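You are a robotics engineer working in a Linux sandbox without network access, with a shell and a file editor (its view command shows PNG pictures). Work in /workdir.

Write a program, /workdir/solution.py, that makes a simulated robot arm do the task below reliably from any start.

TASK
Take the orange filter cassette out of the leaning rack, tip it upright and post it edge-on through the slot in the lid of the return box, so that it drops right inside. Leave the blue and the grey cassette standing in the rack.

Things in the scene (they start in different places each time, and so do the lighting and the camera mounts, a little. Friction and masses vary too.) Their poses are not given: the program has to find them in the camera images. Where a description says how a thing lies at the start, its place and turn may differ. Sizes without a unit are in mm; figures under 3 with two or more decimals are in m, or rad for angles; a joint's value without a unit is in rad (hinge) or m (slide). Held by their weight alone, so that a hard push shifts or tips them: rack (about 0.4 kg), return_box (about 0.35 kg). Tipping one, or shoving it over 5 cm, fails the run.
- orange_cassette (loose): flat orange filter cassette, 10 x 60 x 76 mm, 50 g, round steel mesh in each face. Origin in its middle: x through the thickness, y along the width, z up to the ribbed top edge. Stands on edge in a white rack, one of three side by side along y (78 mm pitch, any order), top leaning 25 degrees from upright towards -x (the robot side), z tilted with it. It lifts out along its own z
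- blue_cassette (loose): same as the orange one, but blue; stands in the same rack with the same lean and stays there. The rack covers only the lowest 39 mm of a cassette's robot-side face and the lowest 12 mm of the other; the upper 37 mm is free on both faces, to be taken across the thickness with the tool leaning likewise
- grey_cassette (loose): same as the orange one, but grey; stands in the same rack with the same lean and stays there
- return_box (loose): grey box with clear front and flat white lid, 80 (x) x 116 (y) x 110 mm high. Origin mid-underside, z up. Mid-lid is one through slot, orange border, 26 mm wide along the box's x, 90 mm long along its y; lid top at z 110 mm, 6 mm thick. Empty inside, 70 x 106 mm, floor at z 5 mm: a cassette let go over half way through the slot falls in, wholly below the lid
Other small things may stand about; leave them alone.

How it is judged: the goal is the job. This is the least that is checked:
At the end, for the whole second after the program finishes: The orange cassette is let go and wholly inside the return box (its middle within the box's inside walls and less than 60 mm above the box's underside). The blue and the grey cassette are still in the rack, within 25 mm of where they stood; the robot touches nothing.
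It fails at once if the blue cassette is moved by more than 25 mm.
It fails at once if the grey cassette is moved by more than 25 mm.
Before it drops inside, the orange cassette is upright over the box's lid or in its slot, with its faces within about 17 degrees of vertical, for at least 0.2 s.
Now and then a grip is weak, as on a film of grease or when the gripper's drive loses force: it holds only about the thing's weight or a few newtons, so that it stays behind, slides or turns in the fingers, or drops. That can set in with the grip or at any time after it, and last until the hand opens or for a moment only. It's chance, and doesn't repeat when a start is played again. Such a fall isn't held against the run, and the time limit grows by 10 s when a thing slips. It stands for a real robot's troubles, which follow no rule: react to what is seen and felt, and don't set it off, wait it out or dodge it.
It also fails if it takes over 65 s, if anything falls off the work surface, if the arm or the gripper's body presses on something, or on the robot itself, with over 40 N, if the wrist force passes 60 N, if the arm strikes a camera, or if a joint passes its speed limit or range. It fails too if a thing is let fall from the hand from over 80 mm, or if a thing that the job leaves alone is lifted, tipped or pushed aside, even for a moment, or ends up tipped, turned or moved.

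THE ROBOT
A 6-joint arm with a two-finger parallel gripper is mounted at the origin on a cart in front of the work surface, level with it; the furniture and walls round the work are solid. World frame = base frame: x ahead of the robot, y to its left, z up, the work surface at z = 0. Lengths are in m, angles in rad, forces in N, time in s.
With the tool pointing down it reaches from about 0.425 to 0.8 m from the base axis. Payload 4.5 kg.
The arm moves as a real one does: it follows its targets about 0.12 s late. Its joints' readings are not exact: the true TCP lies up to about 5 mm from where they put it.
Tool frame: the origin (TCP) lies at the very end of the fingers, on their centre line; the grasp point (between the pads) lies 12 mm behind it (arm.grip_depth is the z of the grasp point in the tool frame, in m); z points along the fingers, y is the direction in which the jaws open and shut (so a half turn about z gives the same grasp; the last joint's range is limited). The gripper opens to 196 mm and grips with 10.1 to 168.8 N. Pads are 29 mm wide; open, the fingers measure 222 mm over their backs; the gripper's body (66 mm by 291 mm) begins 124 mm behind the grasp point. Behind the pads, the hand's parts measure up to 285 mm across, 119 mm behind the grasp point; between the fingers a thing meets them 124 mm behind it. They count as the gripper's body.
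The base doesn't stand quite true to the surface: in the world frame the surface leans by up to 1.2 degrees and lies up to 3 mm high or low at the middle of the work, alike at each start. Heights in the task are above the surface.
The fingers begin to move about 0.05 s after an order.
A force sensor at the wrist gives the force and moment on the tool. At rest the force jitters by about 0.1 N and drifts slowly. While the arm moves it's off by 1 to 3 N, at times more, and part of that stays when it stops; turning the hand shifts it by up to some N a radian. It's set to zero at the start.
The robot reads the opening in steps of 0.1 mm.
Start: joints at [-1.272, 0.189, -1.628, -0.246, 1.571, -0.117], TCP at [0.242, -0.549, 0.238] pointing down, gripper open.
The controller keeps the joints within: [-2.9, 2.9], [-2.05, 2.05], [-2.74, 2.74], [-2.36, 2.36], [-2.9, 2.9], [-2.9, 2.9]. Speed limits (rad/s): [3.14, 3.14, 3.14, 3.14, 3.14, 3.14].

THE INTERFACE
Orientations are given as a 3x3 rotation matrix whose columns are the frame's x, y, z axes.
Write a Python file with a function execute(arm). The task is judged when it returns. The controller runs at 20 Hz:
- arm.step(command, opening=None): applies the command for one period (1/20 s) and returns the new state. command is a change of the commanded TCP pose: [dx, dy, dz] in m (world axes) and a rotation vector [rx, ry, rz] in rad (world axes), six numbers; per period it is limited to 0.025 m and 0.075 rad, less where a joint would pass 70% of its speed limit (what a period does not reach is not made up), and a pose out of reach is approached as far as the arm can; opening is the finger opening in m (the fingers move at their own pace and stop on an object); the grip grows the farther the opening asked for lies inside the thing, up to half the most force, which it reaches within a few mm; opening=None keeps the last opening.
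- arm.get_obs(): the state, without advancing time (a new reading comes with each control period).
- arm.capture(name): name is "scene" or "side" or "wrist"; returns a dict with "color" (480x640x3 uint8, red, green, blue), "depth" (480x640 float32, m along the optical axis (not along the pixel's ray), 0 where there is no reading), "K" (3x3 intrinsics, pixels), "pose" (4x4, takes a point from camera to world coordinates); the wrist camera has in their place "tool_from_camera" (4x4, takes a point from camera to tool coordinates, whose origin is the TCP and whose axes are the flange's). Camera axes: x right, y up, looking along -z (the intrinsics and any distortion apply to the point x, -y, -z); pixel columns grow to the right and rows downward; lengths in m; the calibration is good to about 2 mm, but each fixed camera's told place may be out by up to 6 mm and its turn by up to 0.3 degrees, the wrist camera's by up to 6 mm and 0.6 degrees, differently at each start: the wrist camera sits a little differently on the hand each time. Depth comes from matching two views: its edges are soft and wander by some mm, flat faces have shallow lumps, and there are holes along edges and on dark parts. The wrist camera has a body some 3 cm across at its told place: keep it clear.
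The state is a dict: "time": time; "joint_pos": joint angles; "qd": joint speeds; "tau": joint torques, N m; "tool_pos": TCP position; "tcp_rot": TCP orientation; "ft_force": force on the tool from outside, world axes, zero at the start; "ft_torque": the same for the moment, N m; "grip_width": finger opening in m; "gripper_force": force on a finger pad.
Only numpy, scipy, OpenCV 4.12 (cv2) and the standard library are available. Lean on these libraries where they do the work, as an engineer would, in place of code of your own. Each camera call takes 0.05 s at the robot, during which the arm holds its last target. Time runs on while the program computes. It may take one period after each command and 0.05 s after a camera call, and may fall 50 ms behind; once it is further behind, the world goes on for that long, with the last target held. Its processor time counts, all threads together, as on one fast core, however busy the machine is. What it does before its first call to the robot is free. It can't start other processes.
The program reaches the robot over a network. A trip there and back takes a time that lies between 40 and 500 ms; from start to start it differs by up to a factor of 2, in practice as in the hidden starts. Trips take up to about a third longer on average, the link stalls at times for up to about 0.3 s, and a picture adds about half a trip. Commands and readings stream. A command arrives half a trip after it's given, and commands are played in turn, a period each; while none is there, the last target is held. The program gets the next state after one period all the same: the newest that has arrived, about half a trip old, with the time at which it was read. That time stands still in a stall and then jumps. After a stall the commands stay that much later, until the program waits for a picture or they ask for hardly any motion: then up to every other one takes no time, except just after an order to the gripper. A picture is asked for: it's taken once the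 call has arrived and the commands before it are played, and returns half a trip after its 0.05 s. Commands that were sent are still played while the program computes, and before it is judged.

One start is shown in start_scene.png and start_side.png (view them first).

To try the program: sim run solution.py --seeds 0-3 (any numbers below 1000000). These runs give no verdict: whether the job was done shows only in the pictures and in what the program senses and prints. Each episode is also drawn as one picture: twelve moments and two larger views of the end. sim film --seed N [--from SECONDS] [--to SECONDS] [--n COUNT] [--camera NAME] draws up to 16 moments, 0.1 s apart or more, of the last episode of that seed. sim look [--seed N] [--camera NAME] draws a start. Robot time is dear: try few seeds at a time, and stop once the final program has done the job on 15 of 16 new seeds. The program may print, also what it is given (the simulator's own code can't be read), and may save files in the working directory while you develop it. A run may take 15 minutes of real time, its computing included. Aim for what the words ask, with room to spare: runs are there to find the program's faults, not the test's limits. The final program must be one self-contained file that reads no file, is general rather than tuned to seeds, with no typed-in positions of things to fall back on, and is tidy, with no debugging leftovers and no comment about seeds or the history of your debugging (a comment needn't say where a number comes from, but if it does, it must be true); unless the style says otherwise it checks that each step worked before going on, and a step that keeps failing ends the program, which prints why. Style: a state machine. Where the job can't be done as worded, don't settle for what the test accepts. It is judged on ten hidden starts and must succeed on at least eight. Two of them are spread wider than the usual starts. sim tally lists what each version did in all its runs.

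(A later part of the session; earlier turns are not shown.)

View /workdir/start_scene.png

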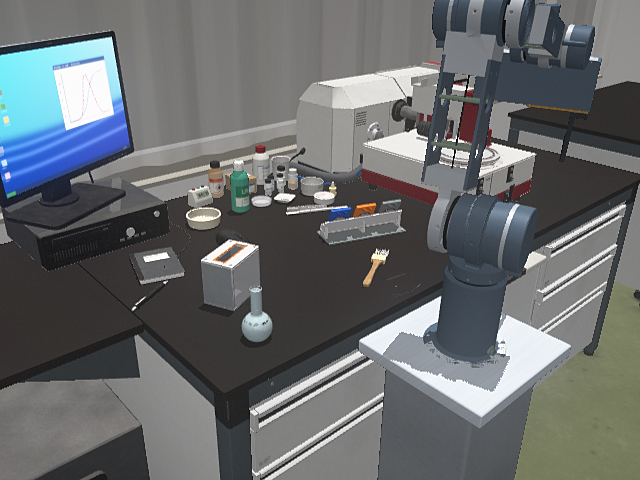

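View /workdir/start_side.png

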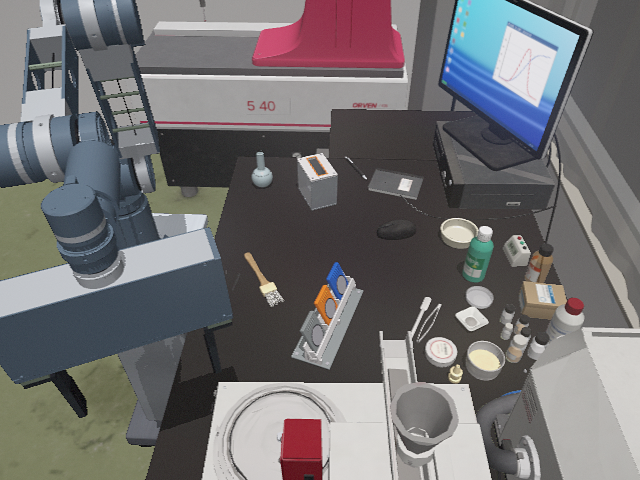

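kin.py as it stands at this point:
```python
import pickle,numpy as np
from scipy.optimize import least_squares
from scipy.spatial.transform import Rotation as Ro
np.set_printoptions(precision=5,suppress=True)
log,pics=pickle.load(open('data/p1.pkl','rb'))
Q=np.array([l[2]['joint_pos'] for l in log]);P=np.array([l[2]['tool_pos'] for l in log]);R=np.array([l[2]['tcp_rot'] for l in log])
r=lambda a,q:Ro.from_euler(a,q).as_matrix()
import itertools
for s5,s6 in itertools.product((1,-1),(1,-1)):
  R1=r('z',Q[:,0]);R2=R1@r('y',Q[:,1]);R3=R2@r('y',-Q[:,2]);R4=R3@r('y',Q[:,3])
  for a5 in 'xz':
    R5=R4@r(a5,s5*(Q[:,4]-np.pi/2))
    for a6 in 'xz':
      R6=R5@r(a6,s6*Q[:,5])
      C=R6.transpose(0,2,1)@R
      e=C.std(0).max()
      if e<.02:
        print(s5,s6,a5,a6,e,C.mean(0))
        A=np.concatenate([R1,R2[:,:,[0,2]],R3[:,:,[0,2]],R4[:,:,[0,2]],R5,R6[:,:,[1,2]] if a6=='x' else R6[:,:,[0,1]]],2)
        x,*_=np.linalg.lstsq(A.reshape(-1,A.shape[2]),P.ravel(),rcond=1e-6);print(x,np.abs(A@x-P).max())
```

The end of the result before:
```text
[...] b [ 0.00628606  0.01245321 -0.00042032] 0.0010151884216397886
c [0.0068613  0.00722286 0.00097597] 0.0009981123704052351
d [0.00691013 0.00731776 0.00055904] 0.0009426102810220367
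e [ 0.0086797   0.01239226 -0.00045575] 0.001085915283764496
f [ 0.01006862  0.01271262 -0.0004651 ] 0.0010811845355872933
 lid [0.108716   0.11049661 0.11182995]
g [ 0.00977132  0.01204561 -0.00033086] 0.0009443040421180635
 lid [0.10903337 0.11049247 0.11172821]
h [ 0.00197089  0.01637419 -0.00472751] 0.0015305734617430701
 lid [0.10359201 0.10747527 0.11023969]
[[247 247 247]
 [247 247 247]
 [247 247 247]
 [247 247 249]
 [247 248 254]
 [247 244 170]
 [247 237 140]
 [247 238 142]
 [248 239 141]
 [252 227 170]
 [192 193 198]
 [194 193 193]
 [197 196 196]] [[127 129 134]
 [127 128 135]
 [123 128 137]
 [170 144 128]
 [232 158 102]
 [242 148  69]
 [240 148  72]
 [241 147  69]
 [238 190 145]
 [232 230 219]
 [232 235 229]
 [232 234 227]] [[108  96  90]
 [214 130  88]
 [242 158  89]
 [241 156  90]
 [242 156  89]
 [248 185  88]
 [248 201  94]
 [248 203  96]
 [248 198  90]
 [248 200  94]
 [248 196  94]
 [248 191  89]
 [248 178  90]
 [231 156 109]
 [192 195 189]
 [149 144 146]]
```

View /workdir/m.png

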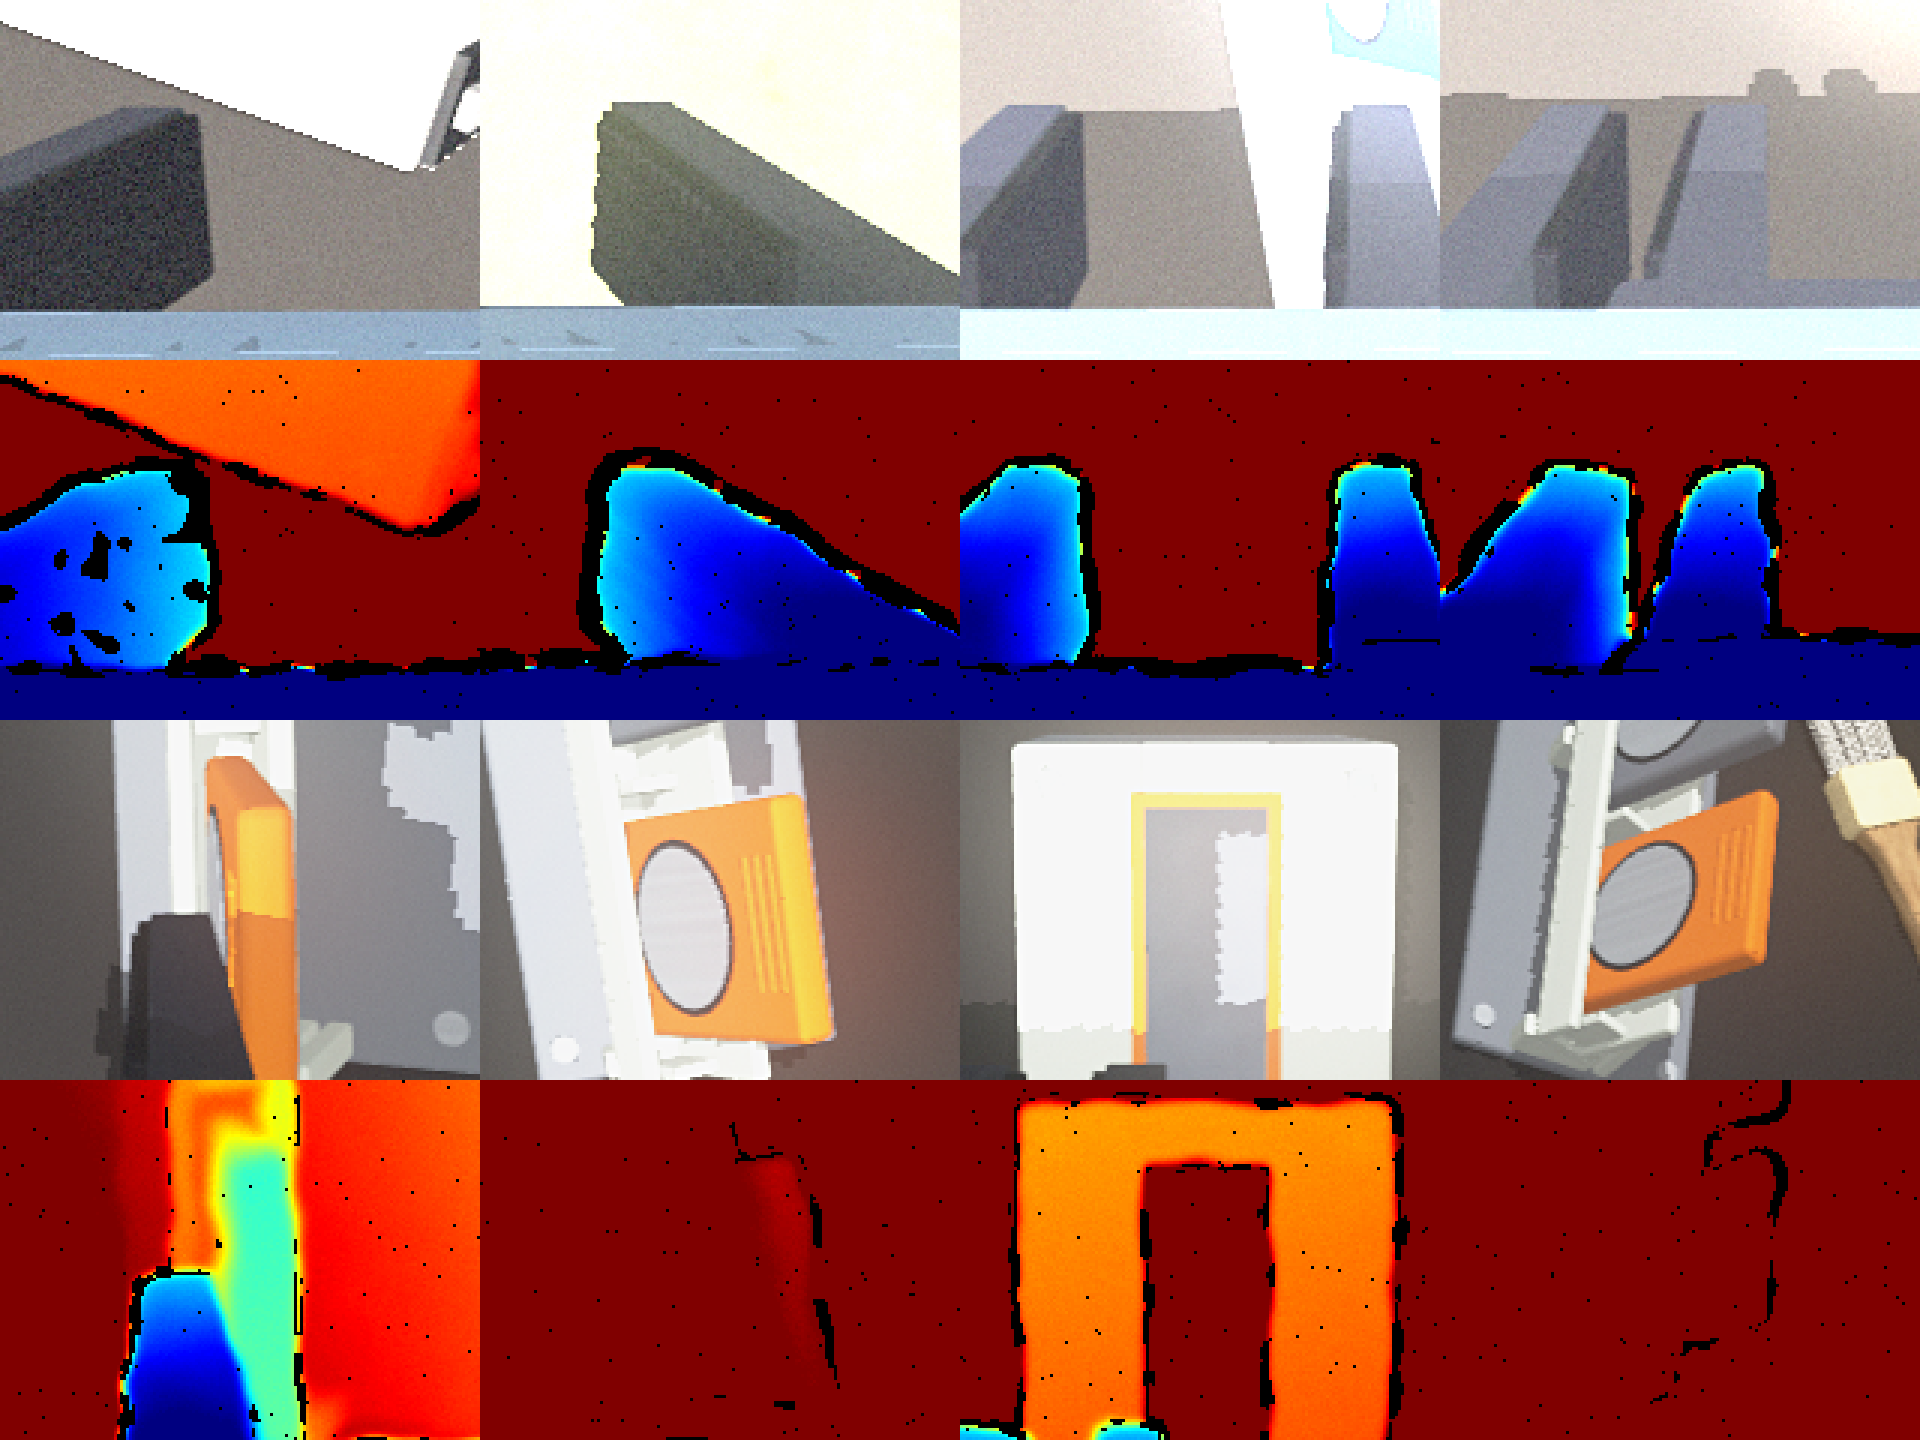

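```bash
cd /workdir; cat > solution.py <<'E'
"""Take the orange cassette out of its rack and post it through the slot of the return box.

The fixed cameras give rough places and an obstacle map. The wrist camera, calibrated against the
fingertips that it sees, gives the exact poses of the cassette and the slot. `Job` is the state
machine; a cassette that slips or falls is found again and picked up from wherever it lies.

Poses are 4x4 matrices, lengths are in m and angles in rad.
"""
import itertools
from collections import Counter, namedtuple
from functools import cached_property

import cv2
import numpy as np
from scipy.optimize import least_squares
from scipy.spatial.transform import Rotation

cv2.setNumThreads(1)

# The things.
CASSETTE = np.array([0.005, 0.030, 0.038])      # half sizes
CASSETTE_ROUNDING = 0.002
RACK_LEAN = np.radians(25)
RACK_DEPTH = 0.039                              # how much of a cassette the rack covers
LID = np.array([0.040, 0.058])                  # half sizes
LID_HEIGHT = 0.110
SLOT = np.array([0.013, 0.045])                 # half sizes
BORDER = SLOT + 0.0014                          # middle line of the slot's orange border

# The robot. Link lengths were fitted to its joint and TCP readings.
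PERIOD = 0.05
SHOULDER_HEIGHT, SIDE_OFFSET = 0.26441, 0.07006
UPPER_ARM, FOREARM, WRIST_LINK, TOOL_LENGTH = 0.37394, 0.31058, 0.22448, 0.31758
TOOL_AXES = np.array([[0., 0., 1.], [0., -1., 0.], [1., 0., 0.]])
JOINT_RANGE = np.array([2.9, 2.05, 2.74, 2.36, 2.9, 2.9])
FINGER = np.array([0.0145, 0.0065, 0.066])      # half sizes
HAND_PARTS = [((0, 0, -0.190), (0.033, 0.146, 0.060)),      # body, as middle and half sizes
              ((0.068, 0.020, -0.245), (0.022, 0.022, 0.022)),  # camera
              ((0, 0, -0.325), (0.050, 0.050, 0.075))]      # wrist

# The plan.
GRIP_DEPTH = 0.027          # how far the fingers reach down the cassette's faces
SQUEEZE = 0.0015            # how far inside the cassette the opening is set
TRIAL_LIFT = 0.018          # lift after which the grip is checked
HOVER = 0.035               # cassette's lower edge above the lid while it is carried
LID_GAP = 0.005             # fingers above the lid when they let go
CONTACT_FORCE = 12.0
MAX_FAILURES = 4

UP = np.array([0., 0., 1.])
CORNERS = np.array(list(itertools.product((-1., 1.), repeat=3)))


class StepFailed(Exception):
    """A step did not work; `resume` names the state that should try to make up for it."""

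    def __init__(self, reason, resume=None):
        super().__init__(reason)
        self.resume = resume


# ---------------------------------------------------------------- geometry

def pose(rotation=np.eye(3), position=(0, 0, 0)):
    matrix = np.eye(4)
    matrix[:3, :3], matrix[:3, 3] = rotation, position
    return matrix


def turn(axis, angle):
    return cv2.Rodrigues(np.eye(3)["xyz".index(axis)] * angle)[0]


def shifted(frame, offset):
    return pose(frame[:3, :3], frame[:3, 3] + offset)


def inverse(frame):
    return pose(frame[:3, :3].T, -frame[:3, :3].T @ frame[:3, 3])


def apply(frame, points):
    return points @ frame[:3, :3].T + frame[:3, 3]


def difference(start, end):
    """Shift and rotation vector, in world axes, that take one pose to another."""
    rotation = Rotation.from_matrix(end[:3, :3] @ start[:3, :3].T)
    return np.r_[end[:3, 3] - start[:3, 3], rotation.as_rotvec()]


def box_distance(points, half):
    """Signed distance from points to a box (or rectangle) round the origin."""
    excess = np.abs(points) - half
    return np.linalg.norm(np.maximum(excess, 0), axis=-1) + np.minimum(excess.max(axis=-1), 0)


def rectangle(points):
    """Middle, (short, long) size and direction of the short side of the box round 2D points."""
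    middle, size, angle = cv2.minAreaRect(np.float32(points * 1000))
    angle = np.radians(angle) + (np.pi / 2 if size[0] > size[1] else 0)
    return np.array(middle) / 1000, np.sort(size) / 1000, angle


def thinned(items, count):
    return items[::max(1, len(items) // count)]


def voxels(points, size):
    keys = np.floor(points / size).astype(np.int64) @ np.array([1, 1 << 16, 1 << 32])
    return points[np.unique(keys, return_index=True)[1]]


def fit_plane(points, tolerance):
    """Point and unit normal of the plane on which most of the points lie."""
    inliers = points
    for factor in (6, 4, 3, 2, 1, 1):
        middle = inliers.mean(axis=0)
        normal = np.linalg.eigh(np.cov(inliers.T))[1][:, 0]
        errors = np.abs((points - middle) @ normal)
        inliers = points[errors <= max(factor * tolerance, np.median(errors))]
    return middle, normal * np.sign(normal[2])


# ---------------------------------------------------------------- the arm's model

def arm_frames(q):
    """Places of the shoulder, elbow and both ends of the wrist link, and the tool's pose."""
    base = turn("z", q[0])
    links = [base @ turn("y", pitch) for pitch in np.cumsum([q[1], -q[2], q[3]])]
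    steps = [link[:, 2] * length for link, length in zip(links, (UPPER_ARM, FOREARM, WRIST_LINK))]
    joints = np.cumsum([base @ [0, SIDE_OFFSET, SHOULDER_HEIGHT]] + steps, axis=0)
    rotation = links[2] @ turn("z", q[4] - np.pi / 2) @ turn("x", q[5]) @ TOOL_AXES
    return joints, pose(rotation, joints[3] + TOOL_LENGTH * rotation[:, 2])


def joints_for(tool, margin=0.02):
    """Elbow-up joint angles for a tool pose, or None if it is out of reach."""
    wrist = tool[:3, 3] - TOOL_LENGTH * tool[:3, 2]
    radius = np.hypot(*wrist[:2])
    if radius < 2 * SIDE_OFFSET:
        return None
    q0 = np.arctan2(wrist[1], wrist[0]) - np.arcsin(SIDE_OFFSET / radius)
    base = turn("z", q0)
    along = base.T @ tool[:3, 2]
    pitch, roll = np.arctan2(-along[2], along[0]), np.arcsin(np.clip(along[1], -1, 1))
    out = base[:, 0] @ wrist - WRIST_LINK * np.sin(pitch)
    up = wrist[2] - SHOULDER_HEIGHT - WRIST_LINK * np.cos(pitch)
    cosine = (out ** 2 + up ** 2 - UPPER_ARM ** 2 - FOREARM ** 2) / (2 * UPPER_ARM * FOREARM)
    if abs(cosine) > 0.96 or abs(roll) > 1.25:      # too near a singular posture
        return None
    bend = np.arccos(cosine)
    q1 = np.arctan2(out, up) - np.arctan2(FOREARM * np.sin(bend), UPPER_ARM + FOREARM * cosine)
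    spin = (base @ turn("y", pitch) @ turn("z", roll)).T @ tool[:3, :3] @ TOOL_AXES.T
    q = np.array([q0, q1, -bend, pitch - q1 - bend, roll + np.pi / 2,
                  np.arctan2(spin[2, 1], spin[1, 1])])
    return q if np.all(np.abs(q) < JOINT_RANGE - margin) else None


def reachable(tools, margin=0.06):
    """Whether the arm can pass through these poses without unwinding a joint."""
    joints = []
    for tool in tools:
        joints.append(joints_for(tool, margin))
        if joints[-1] is None:
            return False
    return np.all(np.abs(np.diff(joints, axis=0)) < 1.5)


def finger_parts(opening):
    return [((0, side * (opening / 2 + FINGER[1]), -FINGER[2]), FINGER) for side in (-1, 1)]


def part_corners(frame, parts):
    return apply(frame, np.concatenate([CORNERS * half + middle for middle, half in parts]))


def part_distance(frame, parts, points):
    local = apply(inverse(frame), points)
    return np.min([box_distance(local - middle, half) for middle, half in parts], axis=0)


def clearance(frame, parts, points, limit=0.05):
    """Room between parts and a point cloud, up to `limit`; two stray points are ignored."""
    corners = part_corners(frame, parts)
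    near = (points > corners.min(axis=0) - limit) & (points < corners.max(axis=0) + limit)
    distances = part_distance(frame, parts, points[near.all(axis=1)])
    return min(limit, np.partition(distances, 2)[2]) if len(distances) > 2 else limit


def hand_clearance(tool, points):
    return min(clearance(tool, HAND_PARTS, points), part_corners(tool, HAND_PARTS)[:, 2].min())


# ---------------------------------------------------------------- pictures

class View:
    """One colour and depth picture; `tool` and `opening` are set for the wrist camera."""

    def __init__(self, shot, camera, tool=None, opening=None):
        self.color, self.depth, self.K = shot["color"], shot["depth"], shot["K"]
        self.camera, self.tool, self.opening = camera, tool, opening

    def rays(self, pixels):
        """World directions through (column, row) pixels, scaled to unit depth."""
        plane = (pixels - self.K[:2, 2]) / np.diag(self.K)[:2]
        return np.c_[plane[:, 0], -plane[:, 1], -np.ones(len(plane))] @ self.camera[:3, :3].T

    def depth_of(self, points):
        return (self.camera[:3, 3] - points) @ self.camera[:3, 2]

    def project(self, points):
        local = apply(inverse(self.camera), points)
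        return local[:, :2] * (1, -1) / -local[:, 2:] * np.diag(self.K)[:2] + self.K[:2, 2]

    def points(self, mask, stride=1):
        """World points and pixels of a mask, where there is a depth reading."""
        rows, columns = np.nonzero((mask[::stride, ::stride] > 0) & (self.depth[::stride, ::stride] > 0))
        pixels = np.c_[columns, rows] * stride
        depths = self.depth[pixels[:, 1], pixels[:, 0], None]
        return self.camera[:3, 3] + self.rays(pixels) * depths, pixels

    def on_plane(self, pixels, point, normal):
        rays = self.rays(pixels)
        reach = (point - self.camera[:3, 3]) @ normal / (rays @ normal)
        return self.camera[:3, 3] + rays * reach[:, None]

    def cover(self, frame, parts, grow):
        """Mask of the pixels that box-shaped parts cover, grown by some pixels."""
        mask = np.zeros(self.depth.shape, np.uint8)
        for part in parts:
            outline = cv2.convexHull(np.int32(self.project(part_corners(frame, [part])).round()))
            cv2.fillConvexPoly(mask, outline, 1)
        return cv2.dilate(mask, disc(2 * grow + 1)) > 0

    @cached_property
    def hand(self):
        body_end = ((0, 0, -0.145), (0.033, 0.146, 0.012))
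        return self.cover(self.tool, finger_parts(self.opening) + [body_end], 3)

    @cached_property
    def smooth(self):
        """Pixels away from depth steps, where readings fall between two surfaces."""
        depth = cv2.medianBlur(self.depth, 3)
        spread = cv2.morphologyEx(depth, cv2.MORPH_GRADIENT, np.ones((3, 3), np.uint8))
        return spread < 0.025 * depth

    @cached_property
    def hsv(self):
        return cv2.cvtColor(self.color, cv2.COLOR_RGB2HSV)

    def orange(self, saturation):
        """Orange pixels; in bright light the colour washes out towards yellow."""
        return cv2.inRange(self.hsv, (5, saturation, 70), (33, 255, 255))


def disc(size):
    return cv2.getStructuringElement(cv2.MORPH_ELLIPSE, (size, size))


def regions(mask, min_area):
    count, labels, stats, _ = cv2.connectedComponentsWithStats(np.uint8(mask))
    return [labels == i for i in range(1, count) if stats[i, cv2.CC_STAT_AREA] >= min_area]


def in_workspace(points):
    radius = np.hypot(points[..., 0], points[..., 1])
    return (radius > 0.25) & (radius < 0.85) & (points[..., 0] > 0.15)


def calibrate_wrist(shot, opening):
    """Correct the wrist camera's told mount so that the fingertips lie where it sees them."""
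    told = shot["tool_from_camera"]
    view = View(shot, told)
    grey = np.log(cv2.GaussianBlur(shot["color"].mean(axis=2, dtype=np.float32), (0, 0), 0.8) + 10)
    gradient = np.dstack([cv2.Sobel(grey, cv2.CV_32F, *d, scale=1 / 8) for d in ((1, 0), (0, 1))])
    span = np.arange(-24, 25)
    tips, seen = [], []
    for side in (-1, 1):
        inner, outer, x = side * opening / 2, side * (opening / 2 + 0.012), FINGER[0]
        edges = [((x, inner + side * 0.004, 0), (x, outer, 0)),
                 ((x - 0.003, inner, 0), (0.003 - x, inner, 0)),
                 ((x, outer, 0), (x, outer, -0.02))]
        inside = view.project(np.array([[0, (inner + outer) / 2, -0.01]]))[0]
        score = np.zeros((len(span), len(span)))
        for ends, weight in zip(edges, (1, 1, 0.3)):
            line = view.project(np.linspace(*ends, 16))
            normal = (line[-1] - line[0])[::-1] * (1, -1)
            normal *= np.sign(normal @ (line[0] - inside)) / np.linalg.norm(normal)
            slope = gradient @ np.float32(normal)
            for pixel in line:
                patch = cv2.getRectSubPix(slope, score.shape, tuple(pixel))
                score += weight * patch / (np.abs(patch) + 0.06)
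        row, column = np.unravel_index(cv2.resize(score, None, fx=5, fy=5, interpolation=cv2.INTER_CUBIC)
                                       .argmax(), (5 * len(span),) * 2)
        tips.append((x, inner, 0))
        seen.append(view.project(np.array(tips[-1:]))[0] + (np.array([column, row]) - 2) / 5 + span[0])

    def mount(x):
        return told @ pose(turn("z", x[3]), x[:3])

    fit = least_squares(lambda x: (View(shot, mount(x)).project(np.array(tips)) - seen).ravel(),
                        np.zeros(4), x_scale=0.001)
    if np.linalg.norm(fit.x[:3]) > 0.013 or abs(fit.x[3]) > 0.025:
        raise StepFailed("the wrist camera does not see the fingertips where they should be")
    return mount(fit.x)


def levelled(view):
    """The view, moved so that the work surface in it is the plane z = 0."""
    points, _ = view.points(view.smooth, 6)
    points = points[in_workspace(points) & (np.abs(points[:, 2]) < 0.025)]
    if len(points) < 100:
        raise StepFailed("a fixed camera does not see the work surface")
    middle, normal = fit_plane(points, 0.003)
    level = pose(cv2.Rodrigues(np.cross(normal, UP))[0], middle * (1, 1, 0))
    view.camera = level @ pose(position=-middle) @ view.camera
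    return view


def map_obstacles(views, joints, opening):
    """Points on everything that stands on the work surface, and on the robot's column."""
    points = np.concatenate([view.points(view.smooth, 3)[0] for view in views])
    points = points[(points[:, 2] > 0.02) & (points[:, 2] < 0.7) & (points[:, 0] > 0.15)
                    & (np.hypot(points[:, 0], points[:, 1]) < 1.1)]
    points = voxels(points, 0.012)
    links, tool = arm_frames(joints)
    points = points[part_distance(tool, HAND_PARTS + finger_parts(opening), points) > 0.04]
    for start, end in zip(links, links[1:]):
        for spot in np.linspace(start, end, 6):
            points = points[np.linalg.norm(points - spot, axis=1) > 0.16]
    column = [(0.11 * np.cos(a), 0.11 * np.sin(a), z)
              for a in np.arange(-2, 2, 0.2) for z in np.arange(0, 0.35, 0.02)]
    return np.concatenate([points, column])


def spot_lid(view):
    """Rough pose of the slot in a fixed camera's view, or None."""
    points, pixels = view.points(view.hsv[..., 2] > 70)
    level = in_workspace(points) & (np.abs(points[:, 2] - LID_HEIGHT) < 0.012)
    mask = np.zeros(view.depth.shape, np.uint8)
    mask[pixels[level, 1], pixels[level, 0]] = 1
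    border, best, least = view.orange(70) > 0, None, 0.05
    for region in regions(cv2.morphologyEx(mask, cv2.MORPH_CLOSE, disc(5)), 120):
        middle, size, yaw = rectangle(view.points(region & (mask > 0))[0][:, :2])
        error = np.abs(size - 2 * LID).sum()
        if error < least and np.count_nonzero(border & region) > 8:
            best, least = pose(turn("z", yaw), [*middle, LID_HEIGHT]), error
    return best


def inside_box(slot, points):
    local = apply(inverse(slot), points)
    return (box_distance(local[..., :2], LID) < 0) & (local[..., 2] < -0.008)


def spot_cassette(view, slot):
    """Rough places of orange things outside the box, each with a measure of its likelihood."""
    found = []
    mask = cv2.morphologyEx(view.orange(140), cv2.MORPH_OPEN, disc(3 if view.tool is None else 7))
    for region in regions(mask, 15):
        points, _ = view.points(region)
        if len(points) < 8:
            continue
        place = np.median(points, axis=0)
        if in_workspace(place) and -0.02 < place[2] < 0.2 and not inside_box(slot, place):
            area = np.count_nonzero(region) * (view.depth_of(place) / view.K[0, 0]) ** 2
            found.append((np.median(view.hsv[region, 1]) * min(1.0, area / 5e-4) ** 0.3, place))
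    return found


def find_slot(view, guess, ignore=False):
    """Pose of the slot's middle on top of the lid, from its border in a wrist view."""
    usable = ~(view.hand | ignore)
    points, _ = view.points(usable & view.smooth & (view.hsv[..., 2] > 110), 3)
    local = apply(inverse(guess), points)
    on_lid = (box_distance(local[:, :2], LID) < 0) & (np.abs(local[:, 2]) < 0.015)
    if on_lid.sum() < 60:
        raise StepFailed("the lid is not in view")
    guess = shifted(guess, UP * np.median(local[on_lid, 2]))
    pixels = np.argwhere(usable & (view.orange(45) > 0) & (view.hsv[..., 2] > 120))[:, ::-1]
    border = apply(inverse(guess), view.on_plane(pixels, guess[:3, 3], UP))[:, :2]
    border = thinned(border[box_distance(border, BORDER) < 0.025], 300)
    if len(border) < 60:
        raise StepFailed("the slot's border is not in view")

    def placed(x):
        return (border - x[:2]) @ turn("z", x[2])[:2, :2]

    def misfit(x):
        return np.r_[box_distance(placed(x), BORDER) / 0.0015, x / (0.02, 0.02, 0.3)]

    starts = itertools.product((-0.012, 0, 0.012), (-0.012, 0.012), (0,))
    fit = min((least_squares(misfit, x, loss="cauchy", x_scale=(1, 1, 20), max_nfev=20) for x in starts),
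              key=lambda result: result.cost)
    matched = placed(fit.x)[np.abs(fit.fun[:-3]) < 1.7]
    across = np.abs(matched[:, 0]) < SLOT[0] - 0.002
    sides = [np.count_nonzero(~across & (side * matched[:, 0] > 0)) for side in (-1, 1)]
    if len(matched) < 0.6 * len(border) or min(sides) < 8 or across.sum() < 5:
        raise StepFailed("the slot's border does not have the expected shape")
    return guess @ pose(turn("z", fit.x[2]), [*fit.x[:2], 0])


class Sighting:
    """The orange cassette as one wrist view shows it: its outline and points on its surface."""

    def __init__(self, view, near, radius):
        self.view = view
        orange = view.orange(105)
        thin = int(0.005 * view.K[0, 0] / view.depth_of(near)) | 1      # wider than the slot's border
        pieces = []
        for region in regions(cv2.morphologyEx(orange, cv2.MORPH_OPEN, disc(thin)), 60):
            points, _ = view.points(region)
            if len(points) > 20 and np.linalg.norm(np.median(points, axis=0) - near) < radius:
                pieces.append((np.median(view.hsv[region, 1]), region))
        if not pieces:
            raise StepFailed("the orange cassette is not where it should be", "search")
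        deepest = max(saturation for saturation, _ in pieces)
        solid = np.any([region for saturation, region in pieces if saturation > 0.8 * deepest], axis=0)
        self.mask = self.hull(solid)
        orange &= cv2.dilate(self.mask, disc(5))
        self.mask = self.hull(orange)
        rim = (orange > 0) & (cv2.erode(self.mask, disc(3)) == 0)
        rim[[0, -1]] = rim[:, [0, -1]] = False
        self.outline = thinned(np.argwhere(rim & ~view.hand)[:, ::-1], 160)
        inner = (cv2.erode(self.mask, disc(9)) > 0) & ~cv2.dilate(np.uint8(view.hand), disc(7)).astype(bool)
        self.surface = thinned(view.points(inner)[0], 160)
        if len(self.outline) < 25 or len(self.surface) < 15:
            raise StepFailed("too little of the orange cassette is in view", "search")

    @staticmethod
    def hull(mask):
        outline = cv2.convexHull(cv2.findNonZero(np.uint8(mask)))
        return cv2.fillConvexPoly(np.zeros(mask.shape, np.uint8), outline, 1)

    def errors(self, cassette):
        """Distances of the outline from the model's outline, and of the points from its surface."""
        core = CASSETTE - CASSETTE_ROUNDING
        corners = self.view.project(apply(cassette, CORNERS * core))
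        corners = corners[cv2.convexHull(np.float32(corners), returnPoints=False)[:, 0]]
        sides = np.roll(corners, -1, axis=0) - corners
        offsets = self.outline[:, None] - corners
        share = np.clip((offsets * sides).sum(axis=2) / (sides ** 2).sum(axis=1), 0, 1)
        gaps = np.linalg.norm(offsets - share[..., None] * sides, axis=2).min(axis=1)
        outside = (offsets[..., 0] * sides[:, 1] - offsets[..., 1] * sides[:, 0] > 0).any(axis=1)
        scale = self.view.depth_of(cassette[:3, 3]) / self.view.K[0, 0]
        return ((np.where(outside, gaps, -gaps) + 0.5) * scale - CASSETTE_ROUNDING,
                box_distance(apply(inverse(cassette), self.surface), core) - CASSETTE_ROUNDING)

    def fit(self, guess, spread, axes=np.eye(3)):
        """Pose that fits best near a guess that is good to `spread` along and about `axes`."""
        def placed(x):
            step = x * spread
            return pose(cv2.Rodrigues(axes @ step[3:])[0] @ guess[:3, :3], guess[:3, 3] + axes @ step[:3])

        def misfit(x, scale):
            edge, surface = self.errors(placed(x))
            edge, surface = edge / scale, surface / (scale + 0.0008)
            # An outline well inside the model's is the edge of something in front of it.
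            edge /= np.where(edge < 0, np.sqrt(1 + edge ** 2 / 4), (1 + edge ** 2) ** 0.25)
            return np.r_[0.5 * edge, 0.3 * surface / (1 + surface ** 2) ** 0.25, x]

        x = np.zeros(6)
        for scale in (0.0015, 0.0005):
            x = least_squares(misfit, x, args=(scale,), max_nfev=12, ftol=1e-3).x
        return placed(x)

    def agreement(self, cassette):
        """Near 1 where the model explains the picture and fills no space that is seen empty."""
        edge, surface = self.errors(cassette)
        grid = np.array([(0, y, z) for y in np.linspace(-0.85, 0.85, 7) for z in np.linspace(-0.88, 0.88, 9)])
        samples = apply(cassette, grid * CASSETTE)
        columns, rows = np.clip(np.int32(self.view.project(samples)), 0, (639, 479)).T
        empty = (self.view.depth[rows, columns] > self.view.depth_of(samples) + 0.003) \
            & (cv2.dilate(self.mask, disc(7))[rows, columns] == 0)
        return (0.5 * np.mean(np.abs(edge) < 0.0012) + 0.5 * np.mean(np.abs(surface) < 0.003)
                - np.mean(edge > 0.002) - 2 * empty.mean())

    def find(self):
        """Pose of the cassette however it lies; what is hidden of it is taken to be its low end."""
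        middle, normal = fit_plane(self.surface, 0.001)
        normal *= np.sign(normal @ (self.view.camera[:3, 3] - middle))
        rim = self.view.on_plane(self.outline, middle, normal) - middle
        flat = np.linalg.svd(normal[None])[2][1:]
        _, _, angle = rectangle(rim @ flat.T)
        guesses = []
        for quarter in (0, np.pi / 2):
            length = np.array([np.cos(angle + quarter), np.sin(angle + quarter)]) @ flat
            length *= np.copysign(1, length[2])
            axes = np.c_[normal, np.cross(length, normal), length]
            low, high = np.percentile(rim @ axes, (2, 98), axis=0)
            centre = np.where(np.abs(axes[2]) < 0.3, (low + high) / 2,
                              np.where(axes[2] > 0, high - CASSETTE, low + CASSETTE))
            centre[0] = -CASSETTE[0]
            guesses.append(pose(axes, middle + axes @ centre))
        spread = np.repeat((0.01, 0.15), 3)
        return max((self.fit(guess, spread) for guess in guesses), key=self.agreement)


# ---------------------------------------------------------------- planning

# `held` is the cassette's pose in the tool frame, with its z axis towards the gripped end; `span` is
# its size between the jaws; `way_out` is the straight move that frees it, and the fingers' way in.
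Grasp = namedtuple("Grasp", "held span opening way_out")


def grasp_options(cassette):
    """Grasps at one end of the cassette, each with the pose that goes with it and a cost.

    The hand may be rolled about the jaw axis, which lets the arm reach a rack near its base. The
    roll always takes the camera towards the free end, so that it sees that end and the slot.
    """
    for flip, side in itertools.product((0, np.pi), (-1, 1)):
        frame = cassette @ pose(turn("x", flip))
        for roll in np.radians(np.arange(0, 61, 5)):
            sine, cosine = np.sin(roll), np.cos(roll)
            if frame[2, 2] > 0.3:       # across the thickness
                across = side * np.array([0., 1., 0.])
                tip = UP * (CASSETTE[2] - GRIP_DEPTH + FINGER[0] * sine) - across * 0.008 * sine
                styles = [(across, tip, 2 * CASSETTE[0], gap, frame[:3, 2] * (RACK_DEPTH + 0.006), cost)
                          for gap, cost in ((0.012, abs(roll - 0.3)), (0.006, 2 + abs(roll - 0.3)))]
            else:
                styles = []
            if side * frame[2, 0] > 0.6 and roll > 0.5:     # across the width, lying down
                across = side * np.array([1., 0., 0.])
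                tip = (UP * (CASSETTE[2] - 0.009 - FINGER[0] * sine)
                       + across * (0.0018 - CASSETTE[0] + FINGER[0] * cosine))
                styles += [(across, tip, 2 * CASSETTE[1], gap, UP * 0.035, cost + abs(roll - 0.8))
                           for gap, cost in ((0.012, 1), (0.006, 3))]
            for across, tip, span, gap, way_out, cost in styles:
                x_axis, z_axis = cosine * across - sine * UP, -cosine * UP - sine * across
                tool = pose(np.c_[x_axis, np.cross(z_axis, x_axis), z_axis], tip)
                yield cost, frame, Grasp(inverse(tool), span, span + 2 * gap, way_out)


def posting_options(slot, held, span, obstacles):
    """Pairs of tool poses, over the slot and in it, that post a cassette held this way."""
    for tilt, flip in itertools.product((0, 0.1, -0.1, 0.2, -0.2), (0, np.pi)):
        cassette = slot @ pose(turn("z", flip) @ turn("x", tilt))
        tool = cassette @ inverse(held)
        edge = apply(cassette, CORNERS * CASSETTE)[:, 2].min()
        fingers = part_corners(tool, finger_parts(span))[:, 2].min()
        over = shifted(tool, UP * (slot[2, 3] + HOVER - edge))
        within = shifted(tool, UP * (slot[2, 3] + LID_GAP - fingers))
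        if (fingers - edge - LID_GAP > CASSETTE[2] and reachable([over, within], 0.1)
                and hand_clearance(within, obstacles) > 0.02):
            yield over, within


def plan_grasp(cassette, slot, obstacles, surroundings):
    """The cheapest grasp that the arm reaches, that touches nothing else and that can be posted."""
    floor = apply(cassette, CORNERS * CASSETTE)[:, 2].min()
    surroundings = surroundings[(surroundings[:, 2] > floor + 0.004) & (
        box_distance(apply(inverse(cassette), surroundings), CASSETTE) > 0.005)]
    for _, frame, grasp in sorted(grasp_options(cassette), key=lambda option: option[0]):
        tool = frame @ inverse(grasp.held)
        way = [shifted(tool, share * grasp.way_out) for share in (0, 0.5, 1)]
        fingers = finger_parts(grasp.opening) + finger_parts(grasp.span)
        if (reachable(way + [shifted(way[-1], UP * 0.08)])
                and part_corners(tool, fingers)[:, 2].min() > floor + 0.001
                and min(clearance(at, fingers, surroundings, 0.01) for at in way) > 0.0015
                and min(hand_clearance(at, obstacles) for at in way[::2]) > 0.02
                and any(posting_options(slot, grasp.held, grasp.span, obstacles))):
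            return frame, grasp
    raise StepFailed("no grasp on the cassette is free and within reach", "search")


def viewpoints(target, distance, mount, outward=0.0):
    """Poses with the tool upright from which the wrist camera looks down on a target."""
    azimuth = np.arctan2(target[1], target[0])
    for extra, yaw in itertools.product((0, 0.05, 0.1), (-np.pi / 2, np.pi / 2, 0)):
        rotation = turn("z", azimuth + yaw) @ turn("x", np.pi)
        camera = target + turn("z", azimuth) @ [outward + extra, 0, distance] - rotation[:, 0] * 0.01
        tool = pose(rotation, camera - rotation @ mount[:3, 3])
        if reachable([tool]):
            yield extra, tool


# ---------------------------------------------------------------- the robot

class Robot:
    """Smooth moves, gripper orders and pictures over the streaming interface."""

    def __init__(self, arm):
        self.arm = arm
        self.state = arm.get_obs()
        self.target = self.measured()
        self.opening = self.state["grip_width"]
        self.mount = None
        self.obstacles = None

    def measured(self):
        return pose(self.state["tcp_rot"], self.state["tool_pos"])

    def step(self, target):
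        self.state = self.arm.step(difference(self.target, target), self.opening)
        self.target = target

    def wait(self, seconds):
        for _ in range(round(seconds / PERIOD)):
            self.step(self.target)

    def settle(self):
        """Wait until the readings show the arm at rest at its target."""
        self.wait(0.1)
        for _ in range(30):
            if (np.abs(self.state["qd"]).max() < 0.02
                    and np.linalg.norm(self.state["tool_pos"] - self.target[:3, 3]) < 0.002):
                break
            self.wait(PERIOD)

    def set_fingers(self, opening):
        """Give the order and wait until the fingers have got there or met something."""
        self.opening = opening
        for _ in range(60):
            self.wait(PERIOD)
            if abs(self.state["grip_width"] - opening) < SQUEEZE + 0.0015:
                return
        raise StepFailed("the fingers did not reach their opening", "let_go")

    def look(self):
        """Wrist picture with the arm at rest."""
        self.wait(0.25)
        for _ in range(5):
            shot = self.arm.capture("wrist")
            self.state = self.arm.get_obs()
            if np.abs(self.state["qd"]).max() < 0.02:
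                break
        tool = self.measured()
        if np.abs(self.state["qd"]).max() < 0.02:
            self.target = tool
        return View(shot, tool @ self.mount, tool, self.state["grip_width"])

    def look_fixed(self):
        shots = [self.arm.capture(name) for name in ("scene", "side")]
        return [levelled(View(shot, shot["pose"])) for shot in shots]

    def follow(self, path, speed, guarded=False):
        """Run along path(0..1) with a smooth start and stop; a guarded move backs off a contact."""
        tools = [path(share) for share in np.linspace(0, 1, 13)]
        joints = [joints_for(tool, 0.0) for tool in tools]
        if any(q is None for q in joints):
            raise StepFailed("a move leaves the arm's reach", "let_go")
        steps = np.array([difference(a, b) for a, b in zip(tools, tools[1:])])
        slowest = max(np.linalg.norm(steps[:, :3], axis=1).max() / speed,
                      np.linalg.norm(steps[:, 3:], axis=1).max() / 1.25,
                      np.abs(np.diff(joints, axis=0)).max() / 1.5)
        count = int(max(0.4, 12 * slowest * np.pi / 2) / PERIOD) + 1
        resting, trail = self.state["ft_force"], [self.target]

        def check_contact():
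            if guarded and np.linalg.norm(self.state["ft_force"] - resting) > CONTACT_FORCE:
                for tool in trail[::-2] + trail[:1]:
                    self.step(tool)
                raise StepFailed("the hand met something on its way")

        for share in (1 - np.cos(np.linspace(0, np.pi, count + 1)[1:])) / 2:
            trail.append(path(share))
            self.step(trail[-1])
            check_contact()
        if guarded:
            self.settle()
            check_contact()

    def slide(self, goal, speed, pivot=(0, 0, 0), guarded=False):
        """Straight move of the point `pivot` of the tool frame."""
        offset = pose(position=pivot)
        start = self.target @ offset
        step = difference(start, goal @ offset)

        def path(share):
            rotation = cv2.Rodrigues(share * step[3:])[0] @ start[:3, :3]
            return pose(rotation, start[:3, 3] + share * step[:3]) @ inverse(offset)

        self.follow(path, speed, guarded)

    def travel(self, goal, speed=0.4, held=None):
        """Free move in joint space, on the lowest arch that keeps clear of the obstacles."""
        fingers = finger_parts(max(self.opening, self.state["grip_width"]))

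        def room(tool):
            rooms = [hand_clearance(tool, self.obstacles), clearance(tool, fingers, self.obstacles)]
            if held is not None:
                rooms.append(clearance(tool @ held, [((0, 0, 0), CASSETTE)], self.obstacles))
            return min(rooms)

        needed = min(0.03, room(self.target), room(goal)) - 0.004
        for rise in (0.0, 0.04, 0.08, 0.14, 0.2):
            tools = self.target, shifted(self.target, UP * rise), shifted(goal, UP * rise), goal
            knots = [joints_for(tool, 0.0) for tool in tools]
            if knots[0] is None or knots[3] is None:
                break
            knots[1] = knots[0] if knots[1] is None else knots[1]
            knots[2] = knots[3] if knots[2] is None else knots[2]

            def path(s):
                weights = np.array([(1 - s) ** 3, 3 * s * (1 - s) ** 2, 3 * s ** 2 * (1 - s), s ** 3])
                return arm_frames(weights @ knots)[1]

            if all(room(path(share)) > needed for share in np.linspace(0.08, 0.92, 18)):
                return self.follow(path, speed)
        raise StepFailed("there is no free way to the next pose")

    def nearest(self, tools):
        """Of some reachable poses, the one that takes the least joint travel."""
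        here = joints_for(self.target, 0.0)
        return min(tools, key=lambda tool: np.abs(joints_for(tool) - here).sum())

    def view_from_above(self, target, distance, outward=0.0):
        options = [(extra, tool) for extra, tool in viewpoints(target, distance, self.mount, outward)
                   if hand_clearance(tool, self.obstacles) > 0.03]
        if not options:
            raise StepFailed("no viewpoint is within reach")
        self.travel(self.nearest([tool for extra, tool in options if extra == options[0][0]]))
        return self.look()


# ---------------------------------------------------------------- the state machine

class Job:
    """Each state is a method that checks its own result and returns the name of the next state."""

    def __init__(self, arm):
        self.robot = Robot(arm)
        self.slot = None            # pose of the slot's middle, on top of the lid
        self.place = None           # rough place of the cassette
        self.cassette = None        # its pose when last seen at rest
        self.grasp = None
        self.within = None          # tool pose at which it is let go in the slot

    def run(self):
        state, failures = "survey", Counter()
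        while state != "done":
            try:
                state = getattr(self, state)()
            except StepFailed as failure:
                failures[state] += 1
                print(f"{self.robot.state['time']:.1f} s, {state}: {failure}")
                if failures[state] >= MAX_FAILURES:
                    print(f"Giving up: '{state}' failed {MAX_FAILURES} times, last because {failure}.")
                    return
                state = failure.resume or state
        print(f"Done after {self.robot.state['time']:.1f} s: the orange cassette is in the box.")

    def survey(self):
        """Calibrate the wrist camera, map the bench and find the box and the cassette roughly."""
        robot = self.robot
        robot.mount = calibrate_wrist(robot.arm.capture("wrist"), robot.state["grip_width"])
        views = robot.look_fixed()
        robot.obstacles = map_obstacles(views, robot.state["joint_pos"], robot.opening)
        lids = [lid for lid in map(spot_lid, views) if lid is not None]
        if not lids:
            raise StepFailed("the return box is not to be seen")
        self.slot = lids[0]
        self.pick_place(views)
        robot.opening = 0.04
        return "measure_slot"

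    def pick_place(self, views):
        found = [spot for view in views for spot in spot_cassette(view, self.slot)]
        if not found:
            raise StepFailed("the orange cassette is not to be seen")
        self.place = max(found, key=lambda spot: spot[0])[1]

    def measure_slot(self):
        self.slot = find_slot(self.robot.view_from_above(self.slot[:3, 3], 0.36), self.slot)
        return "measure_cassette"

    def measure_cassette(self):
        """Find the cassette's pose from above, choose a grasp and go to the start of it."""
        robot = self.robot
        distance = max(0.36, 0.42 - self.place[2])
        view = robot.view_from_above(self.place, distance, outward=0.05)
        sighting = Sighting(view, self.place, 0.06)
        cassette = sighting.find()
        if sighting.agreement(cassette) < 0.6:
            raise StepFailed("what is seen does not fit the cassette's shape", "search")
        surroundings, _ = view.points(view.smooth & ~view.hand, 2)
        surroundings = surroundings[(np.linalg.norm(surroundings - cassette[:3, 3], axis=1) < 0.2) & (
            part_distance(view.tool, HAND_PARTS + finger_parts(view.opening), surroundings) > 0.025)]
        self.cassette, self.grasp = plan_grasp(cassette, self.slot, robot.obstacles,
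                                               voxels(surroundings, 0.003))
        robot.opening = self.grasp.opening
        robot.travel(shifted(self.grasp_pose(), self.grasp.way_out))
        return "reach_in"

    def grasp_pose(self):
        return self.cassette @ inverse(self.grasp.held)

    def reach_in(self):
        """Measure the cassette again from close by and put the fingers round it."""
        robot = self.robot
        robot.set_fingers(self.grasp.opening)
        sighting = Sighting(robot.look(), self.cassette[:3, 3], 0.06)
        cassette = sighting.fit(self.cassette, np.repeat((0.004, 0.008), 3))
        if sighting.agreement(cassette) < 0.6:
            raise StepFailed("the cassette is not as it was seen from above", "search")
        self.cassette, self.place = cassette, cassette[:3, 3]
        try:
            robot.slide(shifted(self.grasp_pose(), 0.15 * self.grasp.way_out), 0.08)
            robot.slide(self.grasp_pose(), 0.025, guarded=True)
        except StepFailed as failure:
            raise StepFailed(str(failure), "let_go")
        return "grip"

    def grip(self):
        robot = self.robot
        robot.set_fingers(self.grasp.span - SQUEEZE)
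        robot.wait(0.25)
        if not self.feels_cassette():
            raise StepFailed("the fingers closed on nothing", "let_go")
        return "try_grip"

    def feels_cassette(self):
        return self.robot.state["grip_width"] > self.robot.opening + 0.3 * SQUEEZE

    def see_in_hand(self, view):
        """The cassette's pose in the tool frame; it can only slide and turn between the pads."""
        expected = view.tool @ self.grasp.held
        if not self.feels_cassette():
            raise StepFailed("the cassette has left the fingers", "let_go")
        spread = np.array([0.01, 0.001, 0.01, 0.008, 0.2, 0.008])
        try:
            sighting = Sighting(view, expected[:3, 3], 0.06)
        except StepFailed as failure:
            raise StepFailed(str(failure), "set_down")
        for slip, angle in itertools.product((0, 0.012), (0, 0.35, -0.35)):
            guess = shifted(view.tool @ pose(turn("y", angle)) @ self.grasp.held, -UP * slip)
            cassette = sighting.fit(guess, spread, view.tool[:3, :3])
            if sighting.agreement(cassette) > 0.7:
                return inverse(view.tool) @ cassette
        raise StepFailed("the cassette's pose in the fingers is unclear", "set_down")

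    def try_grip(self):
        """Lift a little and see whether the cassette comes along."""
        robot, grasp = self.robot, self.grasp
        lift = grasp.way_out * TRIAL_LIFT / np.linalg.norm(grasp.way_out)
        robot.slide(shifted(self.grasp_pose(), lift), 0.05)
        held = self.see_in_hand(robot.look())
        self.grasp = grasp._replace(held=held)
        slip = difference(grasp.held, held)
        if np.linalg.norm(slip[:3]) > 0.006 or np.linalg.norm(slip[3:]) > 0.15:
            raise StepFailed("the cassette slips in the fingers", "set_down")
        return "carry"

    def carry(self):
        """Draw the cassette out, raise it clear of its neighbours and take it over the slot."""
        robot, grasp = self.robot, self.grasp
        robot.slide(shifted(self.grasp_pose(), grasp.way_out), 0.08)
        robot.slide(shifted(robot.target, UP * 0.06), 0.15)
        if not self.feels_cassette():
            raise StepFailed("the cassette has left the fingers", "let_go")
        robot.travel(self.plan_posting()[0], 0.3, grasp.held)
        return "aim"

    def plan_posting(self):
        options = list(itertools.islice(
            posting_options(self.slot, self.grasp.held, self.grasp.span, self.robot.obstacles), 2))
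        if not options:
            raise StepFailed("the cassette cannot be posted as it is held", "set_down")
        over = self.robot.nearest([over for over, _ in options])
        return next(option for option in options if option[0] is over)

    def aim(self):
        """Measure the cassette and the slot in one picture and line them up."""
        robot = self.robot
        view = robot.look()
        held = self.see_in_hand(view)
        self.grasp = self.grasp._replace(held=held)
        self.slot = find_slot(view, self.slot, view.cover(view.tool @ held, [((0, 0, 0), CASSETTE)], 4))
        over, self.within = self.plan_posting()
        error = difference(robot.target, over)
        if np.linalg.norm(error[:3]) > 0.02 or np.linalg.norm(error[3:]) > 0.15:
            robot.travel(over, 0.2, held)
            raise StepFailed("the cassette was far from the slot's line")
        robot.slide(over, 0.05)
        return "insert"

    def insert(self):
        """Enter the slot slowly, feeling for the lid, and go on until the fingers are just above it."""
        robot = self.robot
        over = robot.target
        try:
            robot.slide(shifted(over, -UP * (HOVER + 0.004)), 0.06, guarded=True)
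            robot.slide(self.within, 0.07, guarded=True)
        except StepFailed as failure:
            robot.slide(over, 0.1)
            raise StepFailed(str(failure), "aim")
        return "release"

    def release(self):
        robot = self.robot
        robot.set_fingers(self.grasp.span + 0.02)
        robot.wait(0.3)
        robot.slide(shifted(robot.target, UP * 0.045), 0.15)
        return "verify"

    def verify(self):
        """Look through the slot for the cassette, and over the lid for any of it left outside."""
        view = self.robot.view_from_above(self.slot[:3, 3], 0.34)
        if not self.seen_in_box(view):
            raise StepFailed("the cassette is not seen in the box", "search")
        return "done"

    def seen_in_box(self, view):
        points, _ = view.points(cv2.erode(view.orange(105), disc(7)))
        local = apply(inverse(self.slot), points)
        near = box_distance(local[:, :2], LID) < 0
        below, above = near & (local[:, 2] < -0.012), near & (local[:, 2] > -0.004)
        return below.sum() > 30 and above.sum() < 30

    def set_down(self):
        """Take a badly held cassette back to where it was picked up."""
        robot, grasp = self.robot, self.grasp
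        if self.feels_cassette():
            start = shifted(self.grasp_pose(), grasp.way_out)
            if np.linalg.norm(robot.target[:3, 3] - start[:3, 3]) > 0.06:
                robot.travel(shifted(start, UP * 0.06), 0.3, grasp.held)
                robot.slide(start, 0.1)
            try:
                robot.slide(shifted(self.grasp_pose(), 0.05 * grasp.way_out), 0.03, guarded=True)
            except StepFailed as failure:
                raise StepFailed(str(failure), "let_go")
        return "let_go"

    def let_go(self):
        """Open the fingers and back away, ready for a new look."""
        robot = self.robot
        robot.set_fingers(self.grasp.opening)
        start = shifted(self.grasp_pose(), self.grasp.way_out)
        if np.linalg.norm(robot.target[:3, 3] - start[:3, 3]) < 0.055:
            robot.slide(start, 0.1)
            return "measure_cassette"
        return "search"

    def search(self):
        """Look for a lost cassette with all the cameras."""
        robot = self.robot
        middle = (self.place + self.slot[:3, 3]) / 2 * (1, 1, 0)
        self.pick_place([robot.view_from_above(middle, 0.52)] + robot.look_fixed())
        return "measure_cassette"


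def execute(arm):
    Job(arm).run()
E
cat > devtail.py <<'E'

# ---- development wrapper
import pickle as _pk, time as _tm, traceback as _tb
class _Rec:
    def __init__(s, arm): s.a=arm; s.log=[]; s.pics=[]; s.tag=''; s.hook=None
    def get_obs(s):
        o=s.a.get_obs()
        if s.pics and 'obs' not in s.pics[-1]: s.pics[-1]['obs']=o
        return o
    def step(s,c,op=None):
        if s.hook: op=s.hook(s,op)
        o=s.a.step(c,op); s.log.append((s.tag,np.array(c),op,o)); return o
    def capture(s,n):
        c=s.a.capture(n); d=dict(c); d['name']=n; d['tag']=s.tag; s.pics.append(d); return c
def _setup(rec,job): pass
def execute(arm):
    np.set_printoptions(precision=4,suppress=True,linewidth=150)
    rec=_Rec(arm); job=Job(rec); ev=[]; _setup(rec,job)
    def wrap(n):
        f=getattr(job,n)
        def g():
            rec.tag=n; ev.append((n,job.robot.state['time'],len(rec.pics),job.slot,job.place,job.cassette,job.grasp and tuple(job.grasp))); return f()
        setattr(job,n,g)
    for n in STATES: wrap(n)
    try: job.run()
    except Exception: print(_tb.format_exc())
    print(' '.join('%s@%.1f'%e[:2] for e in ev))
    name='/workdir/data/r%d.pkl'%(int(_tm.time()*100)%10**8)
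    if job.grasp: print(name,'roll %.0f'%np.degrees(np.arccos(-job.grasp.held[2,2])),'cas',job.cassette[:3,3],'slot',job.slot[:3,3],'mount',(job.robot.mount-rec.pics[0]['tool_from_camera'])[:3,3]*1000)
    else: print(name)
    _pk.dump(dict(log=rec.log,pics=rec.pics,ev=ev,mount=job.robot.mount,obst=job.robot.obstacles),open(name,'wb'))
STATES='survey measure_slot measure_cassette reach_in grip try_grip carry aim insert release verify set_down let_go search'.split()
E
cat > t0.py <<'E'
from solution import *
import pickle,glob,time
np.set_printoptions(precision=4,suppress=True,linewidth=150)
d=pickle.load(open(glob.glob('data/p0*')[0],'rb'));log,pics=pickle.load(open('data/p1.pkl','rb'))
print(max(np.abs(joints_for(pose(l[2]['tcp_rot'],l[2]['tool_pos']),-.1)-l[2]['joint_pos']).max() for l in log))
print([round(l[2]['grip_width'],3) for l in log[:50:3]])
def T(n,f):
    t=time.process_time();r=f();print(n,'%.3f s'%(time.process_time()-t));return r
M=T('cal',lambda:calibrate_wrist(d['wrist'],d['obs']['grip_width']));print(M-d['wrist']['tool_from_camera'])
V=T('lev',lambda:[levelled(View(d[n],d[n]['pose'])) for n in('scene','side')])
O=T('obs',lambda:map_obstacles(V,d['obs']['joint_pos'],.196));print(len(O))
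L=T('lid',lambda:[spot_lid(v) for v in V]);print(L)
print(T('cas',lambda:[spot_cassette(v,L[0]) for v in V]))
def W(c):
    t=pose(c['obs']['tcp_rot'],c['obs']['tool_pos']);return View(c,t@M,t,c['obs']['grip_width'])
for i in(5,6): S=T('slot',lambda:find_slot(W(pics[i]),L[0]));print(S)
s=T('sight',lambda:Sighting(W(pics[4]),np.array([.46,-.05,.06]),.06));C=T('find',s.find);print(C,s.agreement(C),np.degrees(np.arccos(C[2,2])))
for i in(2,3,7):
    s=Sighting(W(pics[i]),C[:3,3],.06);c=T('fit',lambda:s.fit(C,np.repeat((.004,.008),3)));print(difference(C,c),s.agreement(c))
v=W(pics[4]);sur=voxels(v.points(v.smooth&~v.hand,2)[0],.003);sur=sur[(sur[:,2]<.15)&(np.linalg.norm(sur-C[:3,3],axis=1)<.2)]
f,g=T('plan',lambda:plan_grasp(C,S,O,sur));print(g,joints_for(f@inverse(g.held)))
E
python3 t0.py
```

```text
1.7763568394002505e-15
[0.197, 0.197, 0.192, 0.162, 0.128, 0.095, 0.062, 0.041, 0.04, 0.04, 0.04, 0.04, 0.04, 0.04, 0.04, 0.04, 0.04]
cal 0.018 s
[[-0.0043 -0.      0.      0.003 ]
 [-0.      0.0043  0.      0.0035]
 [-0.0008 -0.      0.      0.0018]
 [ 0.      0.      0.      0.    ]]
lev 0.006 s
obs 0.010 s
5982
lid 0.137 s
[array([[-0.9594, -0.282 ,  0.    ,  0.3769],
       [ 0.282 , -0.9594,  0.    ,  0.2007],
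       [ 0.    ,  0.    ,  1.    ,  0.11  ],
       [ 0.    ,  0.    ,  0.    ,  1.    ]]), array([[-0.9616, -0.2744,  0.    ,  0.3744],
       [ 0.2744, -0.9616,  0.    ,  0.2105],
       [ 0.    ,  0.    ,  1.    ,  0.11  ],
       [ 0.    ,  0.    ,  0.    ,  1.    ]])]
cas 0.017 s
[[(np.float64(206.0), array([ 0.4463, -0.0498,  0.0709]))], [(np.float64(214.0), array([ 0.4437, -0.0674,  0.07  ]))]]
slot 0.112 s
[[-0.9547 -0.2975  0.      0.3727]
 [ 0.2975 -0.9547  0.      0.2018]
 [ 0.      0.      1.      0.1088]
 [ 0.      0.      0.      1.    ]]
slot 0.109 s
[[-0.953  -0.3028  0.      0.3722]
 [ 0.3028 -0.953   0.      0.2015]
 [ 0.      0.      1.      0.1088]
 [ 0.      0.      0.      1.    ]]
sight 0.030 s
find 0.124 s
[[ 0.9053 -0.1572 -0.3946  0.4478]
 [ 0.1383  0.9875 -0.0759 -0.0582]
 [ 0.4016  0.0141  0.9157  0.0556]
 [ 0.      0.      0.      1.    ]] 0.9907407407407407 23.693746726429552
fit 0.012 s
[-0.0008  0.0005 -0.0007 -0.0013 -0.0149  0.0061] 1.0
fit 0.015 s
[-0.0007  0.0006 -0.0011  0.     -0.0235  0.    ] 0.9885714285714285
fit 0.012 s
[ 0.0007  0.0008 -0.0021 -0.0061 -0.0108  0.0004] 0.9279661016949152
plan 0.006 s
Grasp(held=array([[-0.    , -0.9397, -0.342 ,  0.008 ],
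       [-1.    ,  0.    ,  0.    ,  0.    ],
       [ 0.    ,  0.342 , -0.9397,  0.0141],
       [ 0.    ,  0.    ,  0.    ,  1.    ]]), span=np.float64(0.01), opening=np.float64(0.034), way_out=array([-0.0178, -0.0034,  0.0412])) [-0.683   0.1252 -2.6521 -1.1922  2.1146  0.655 ]
```

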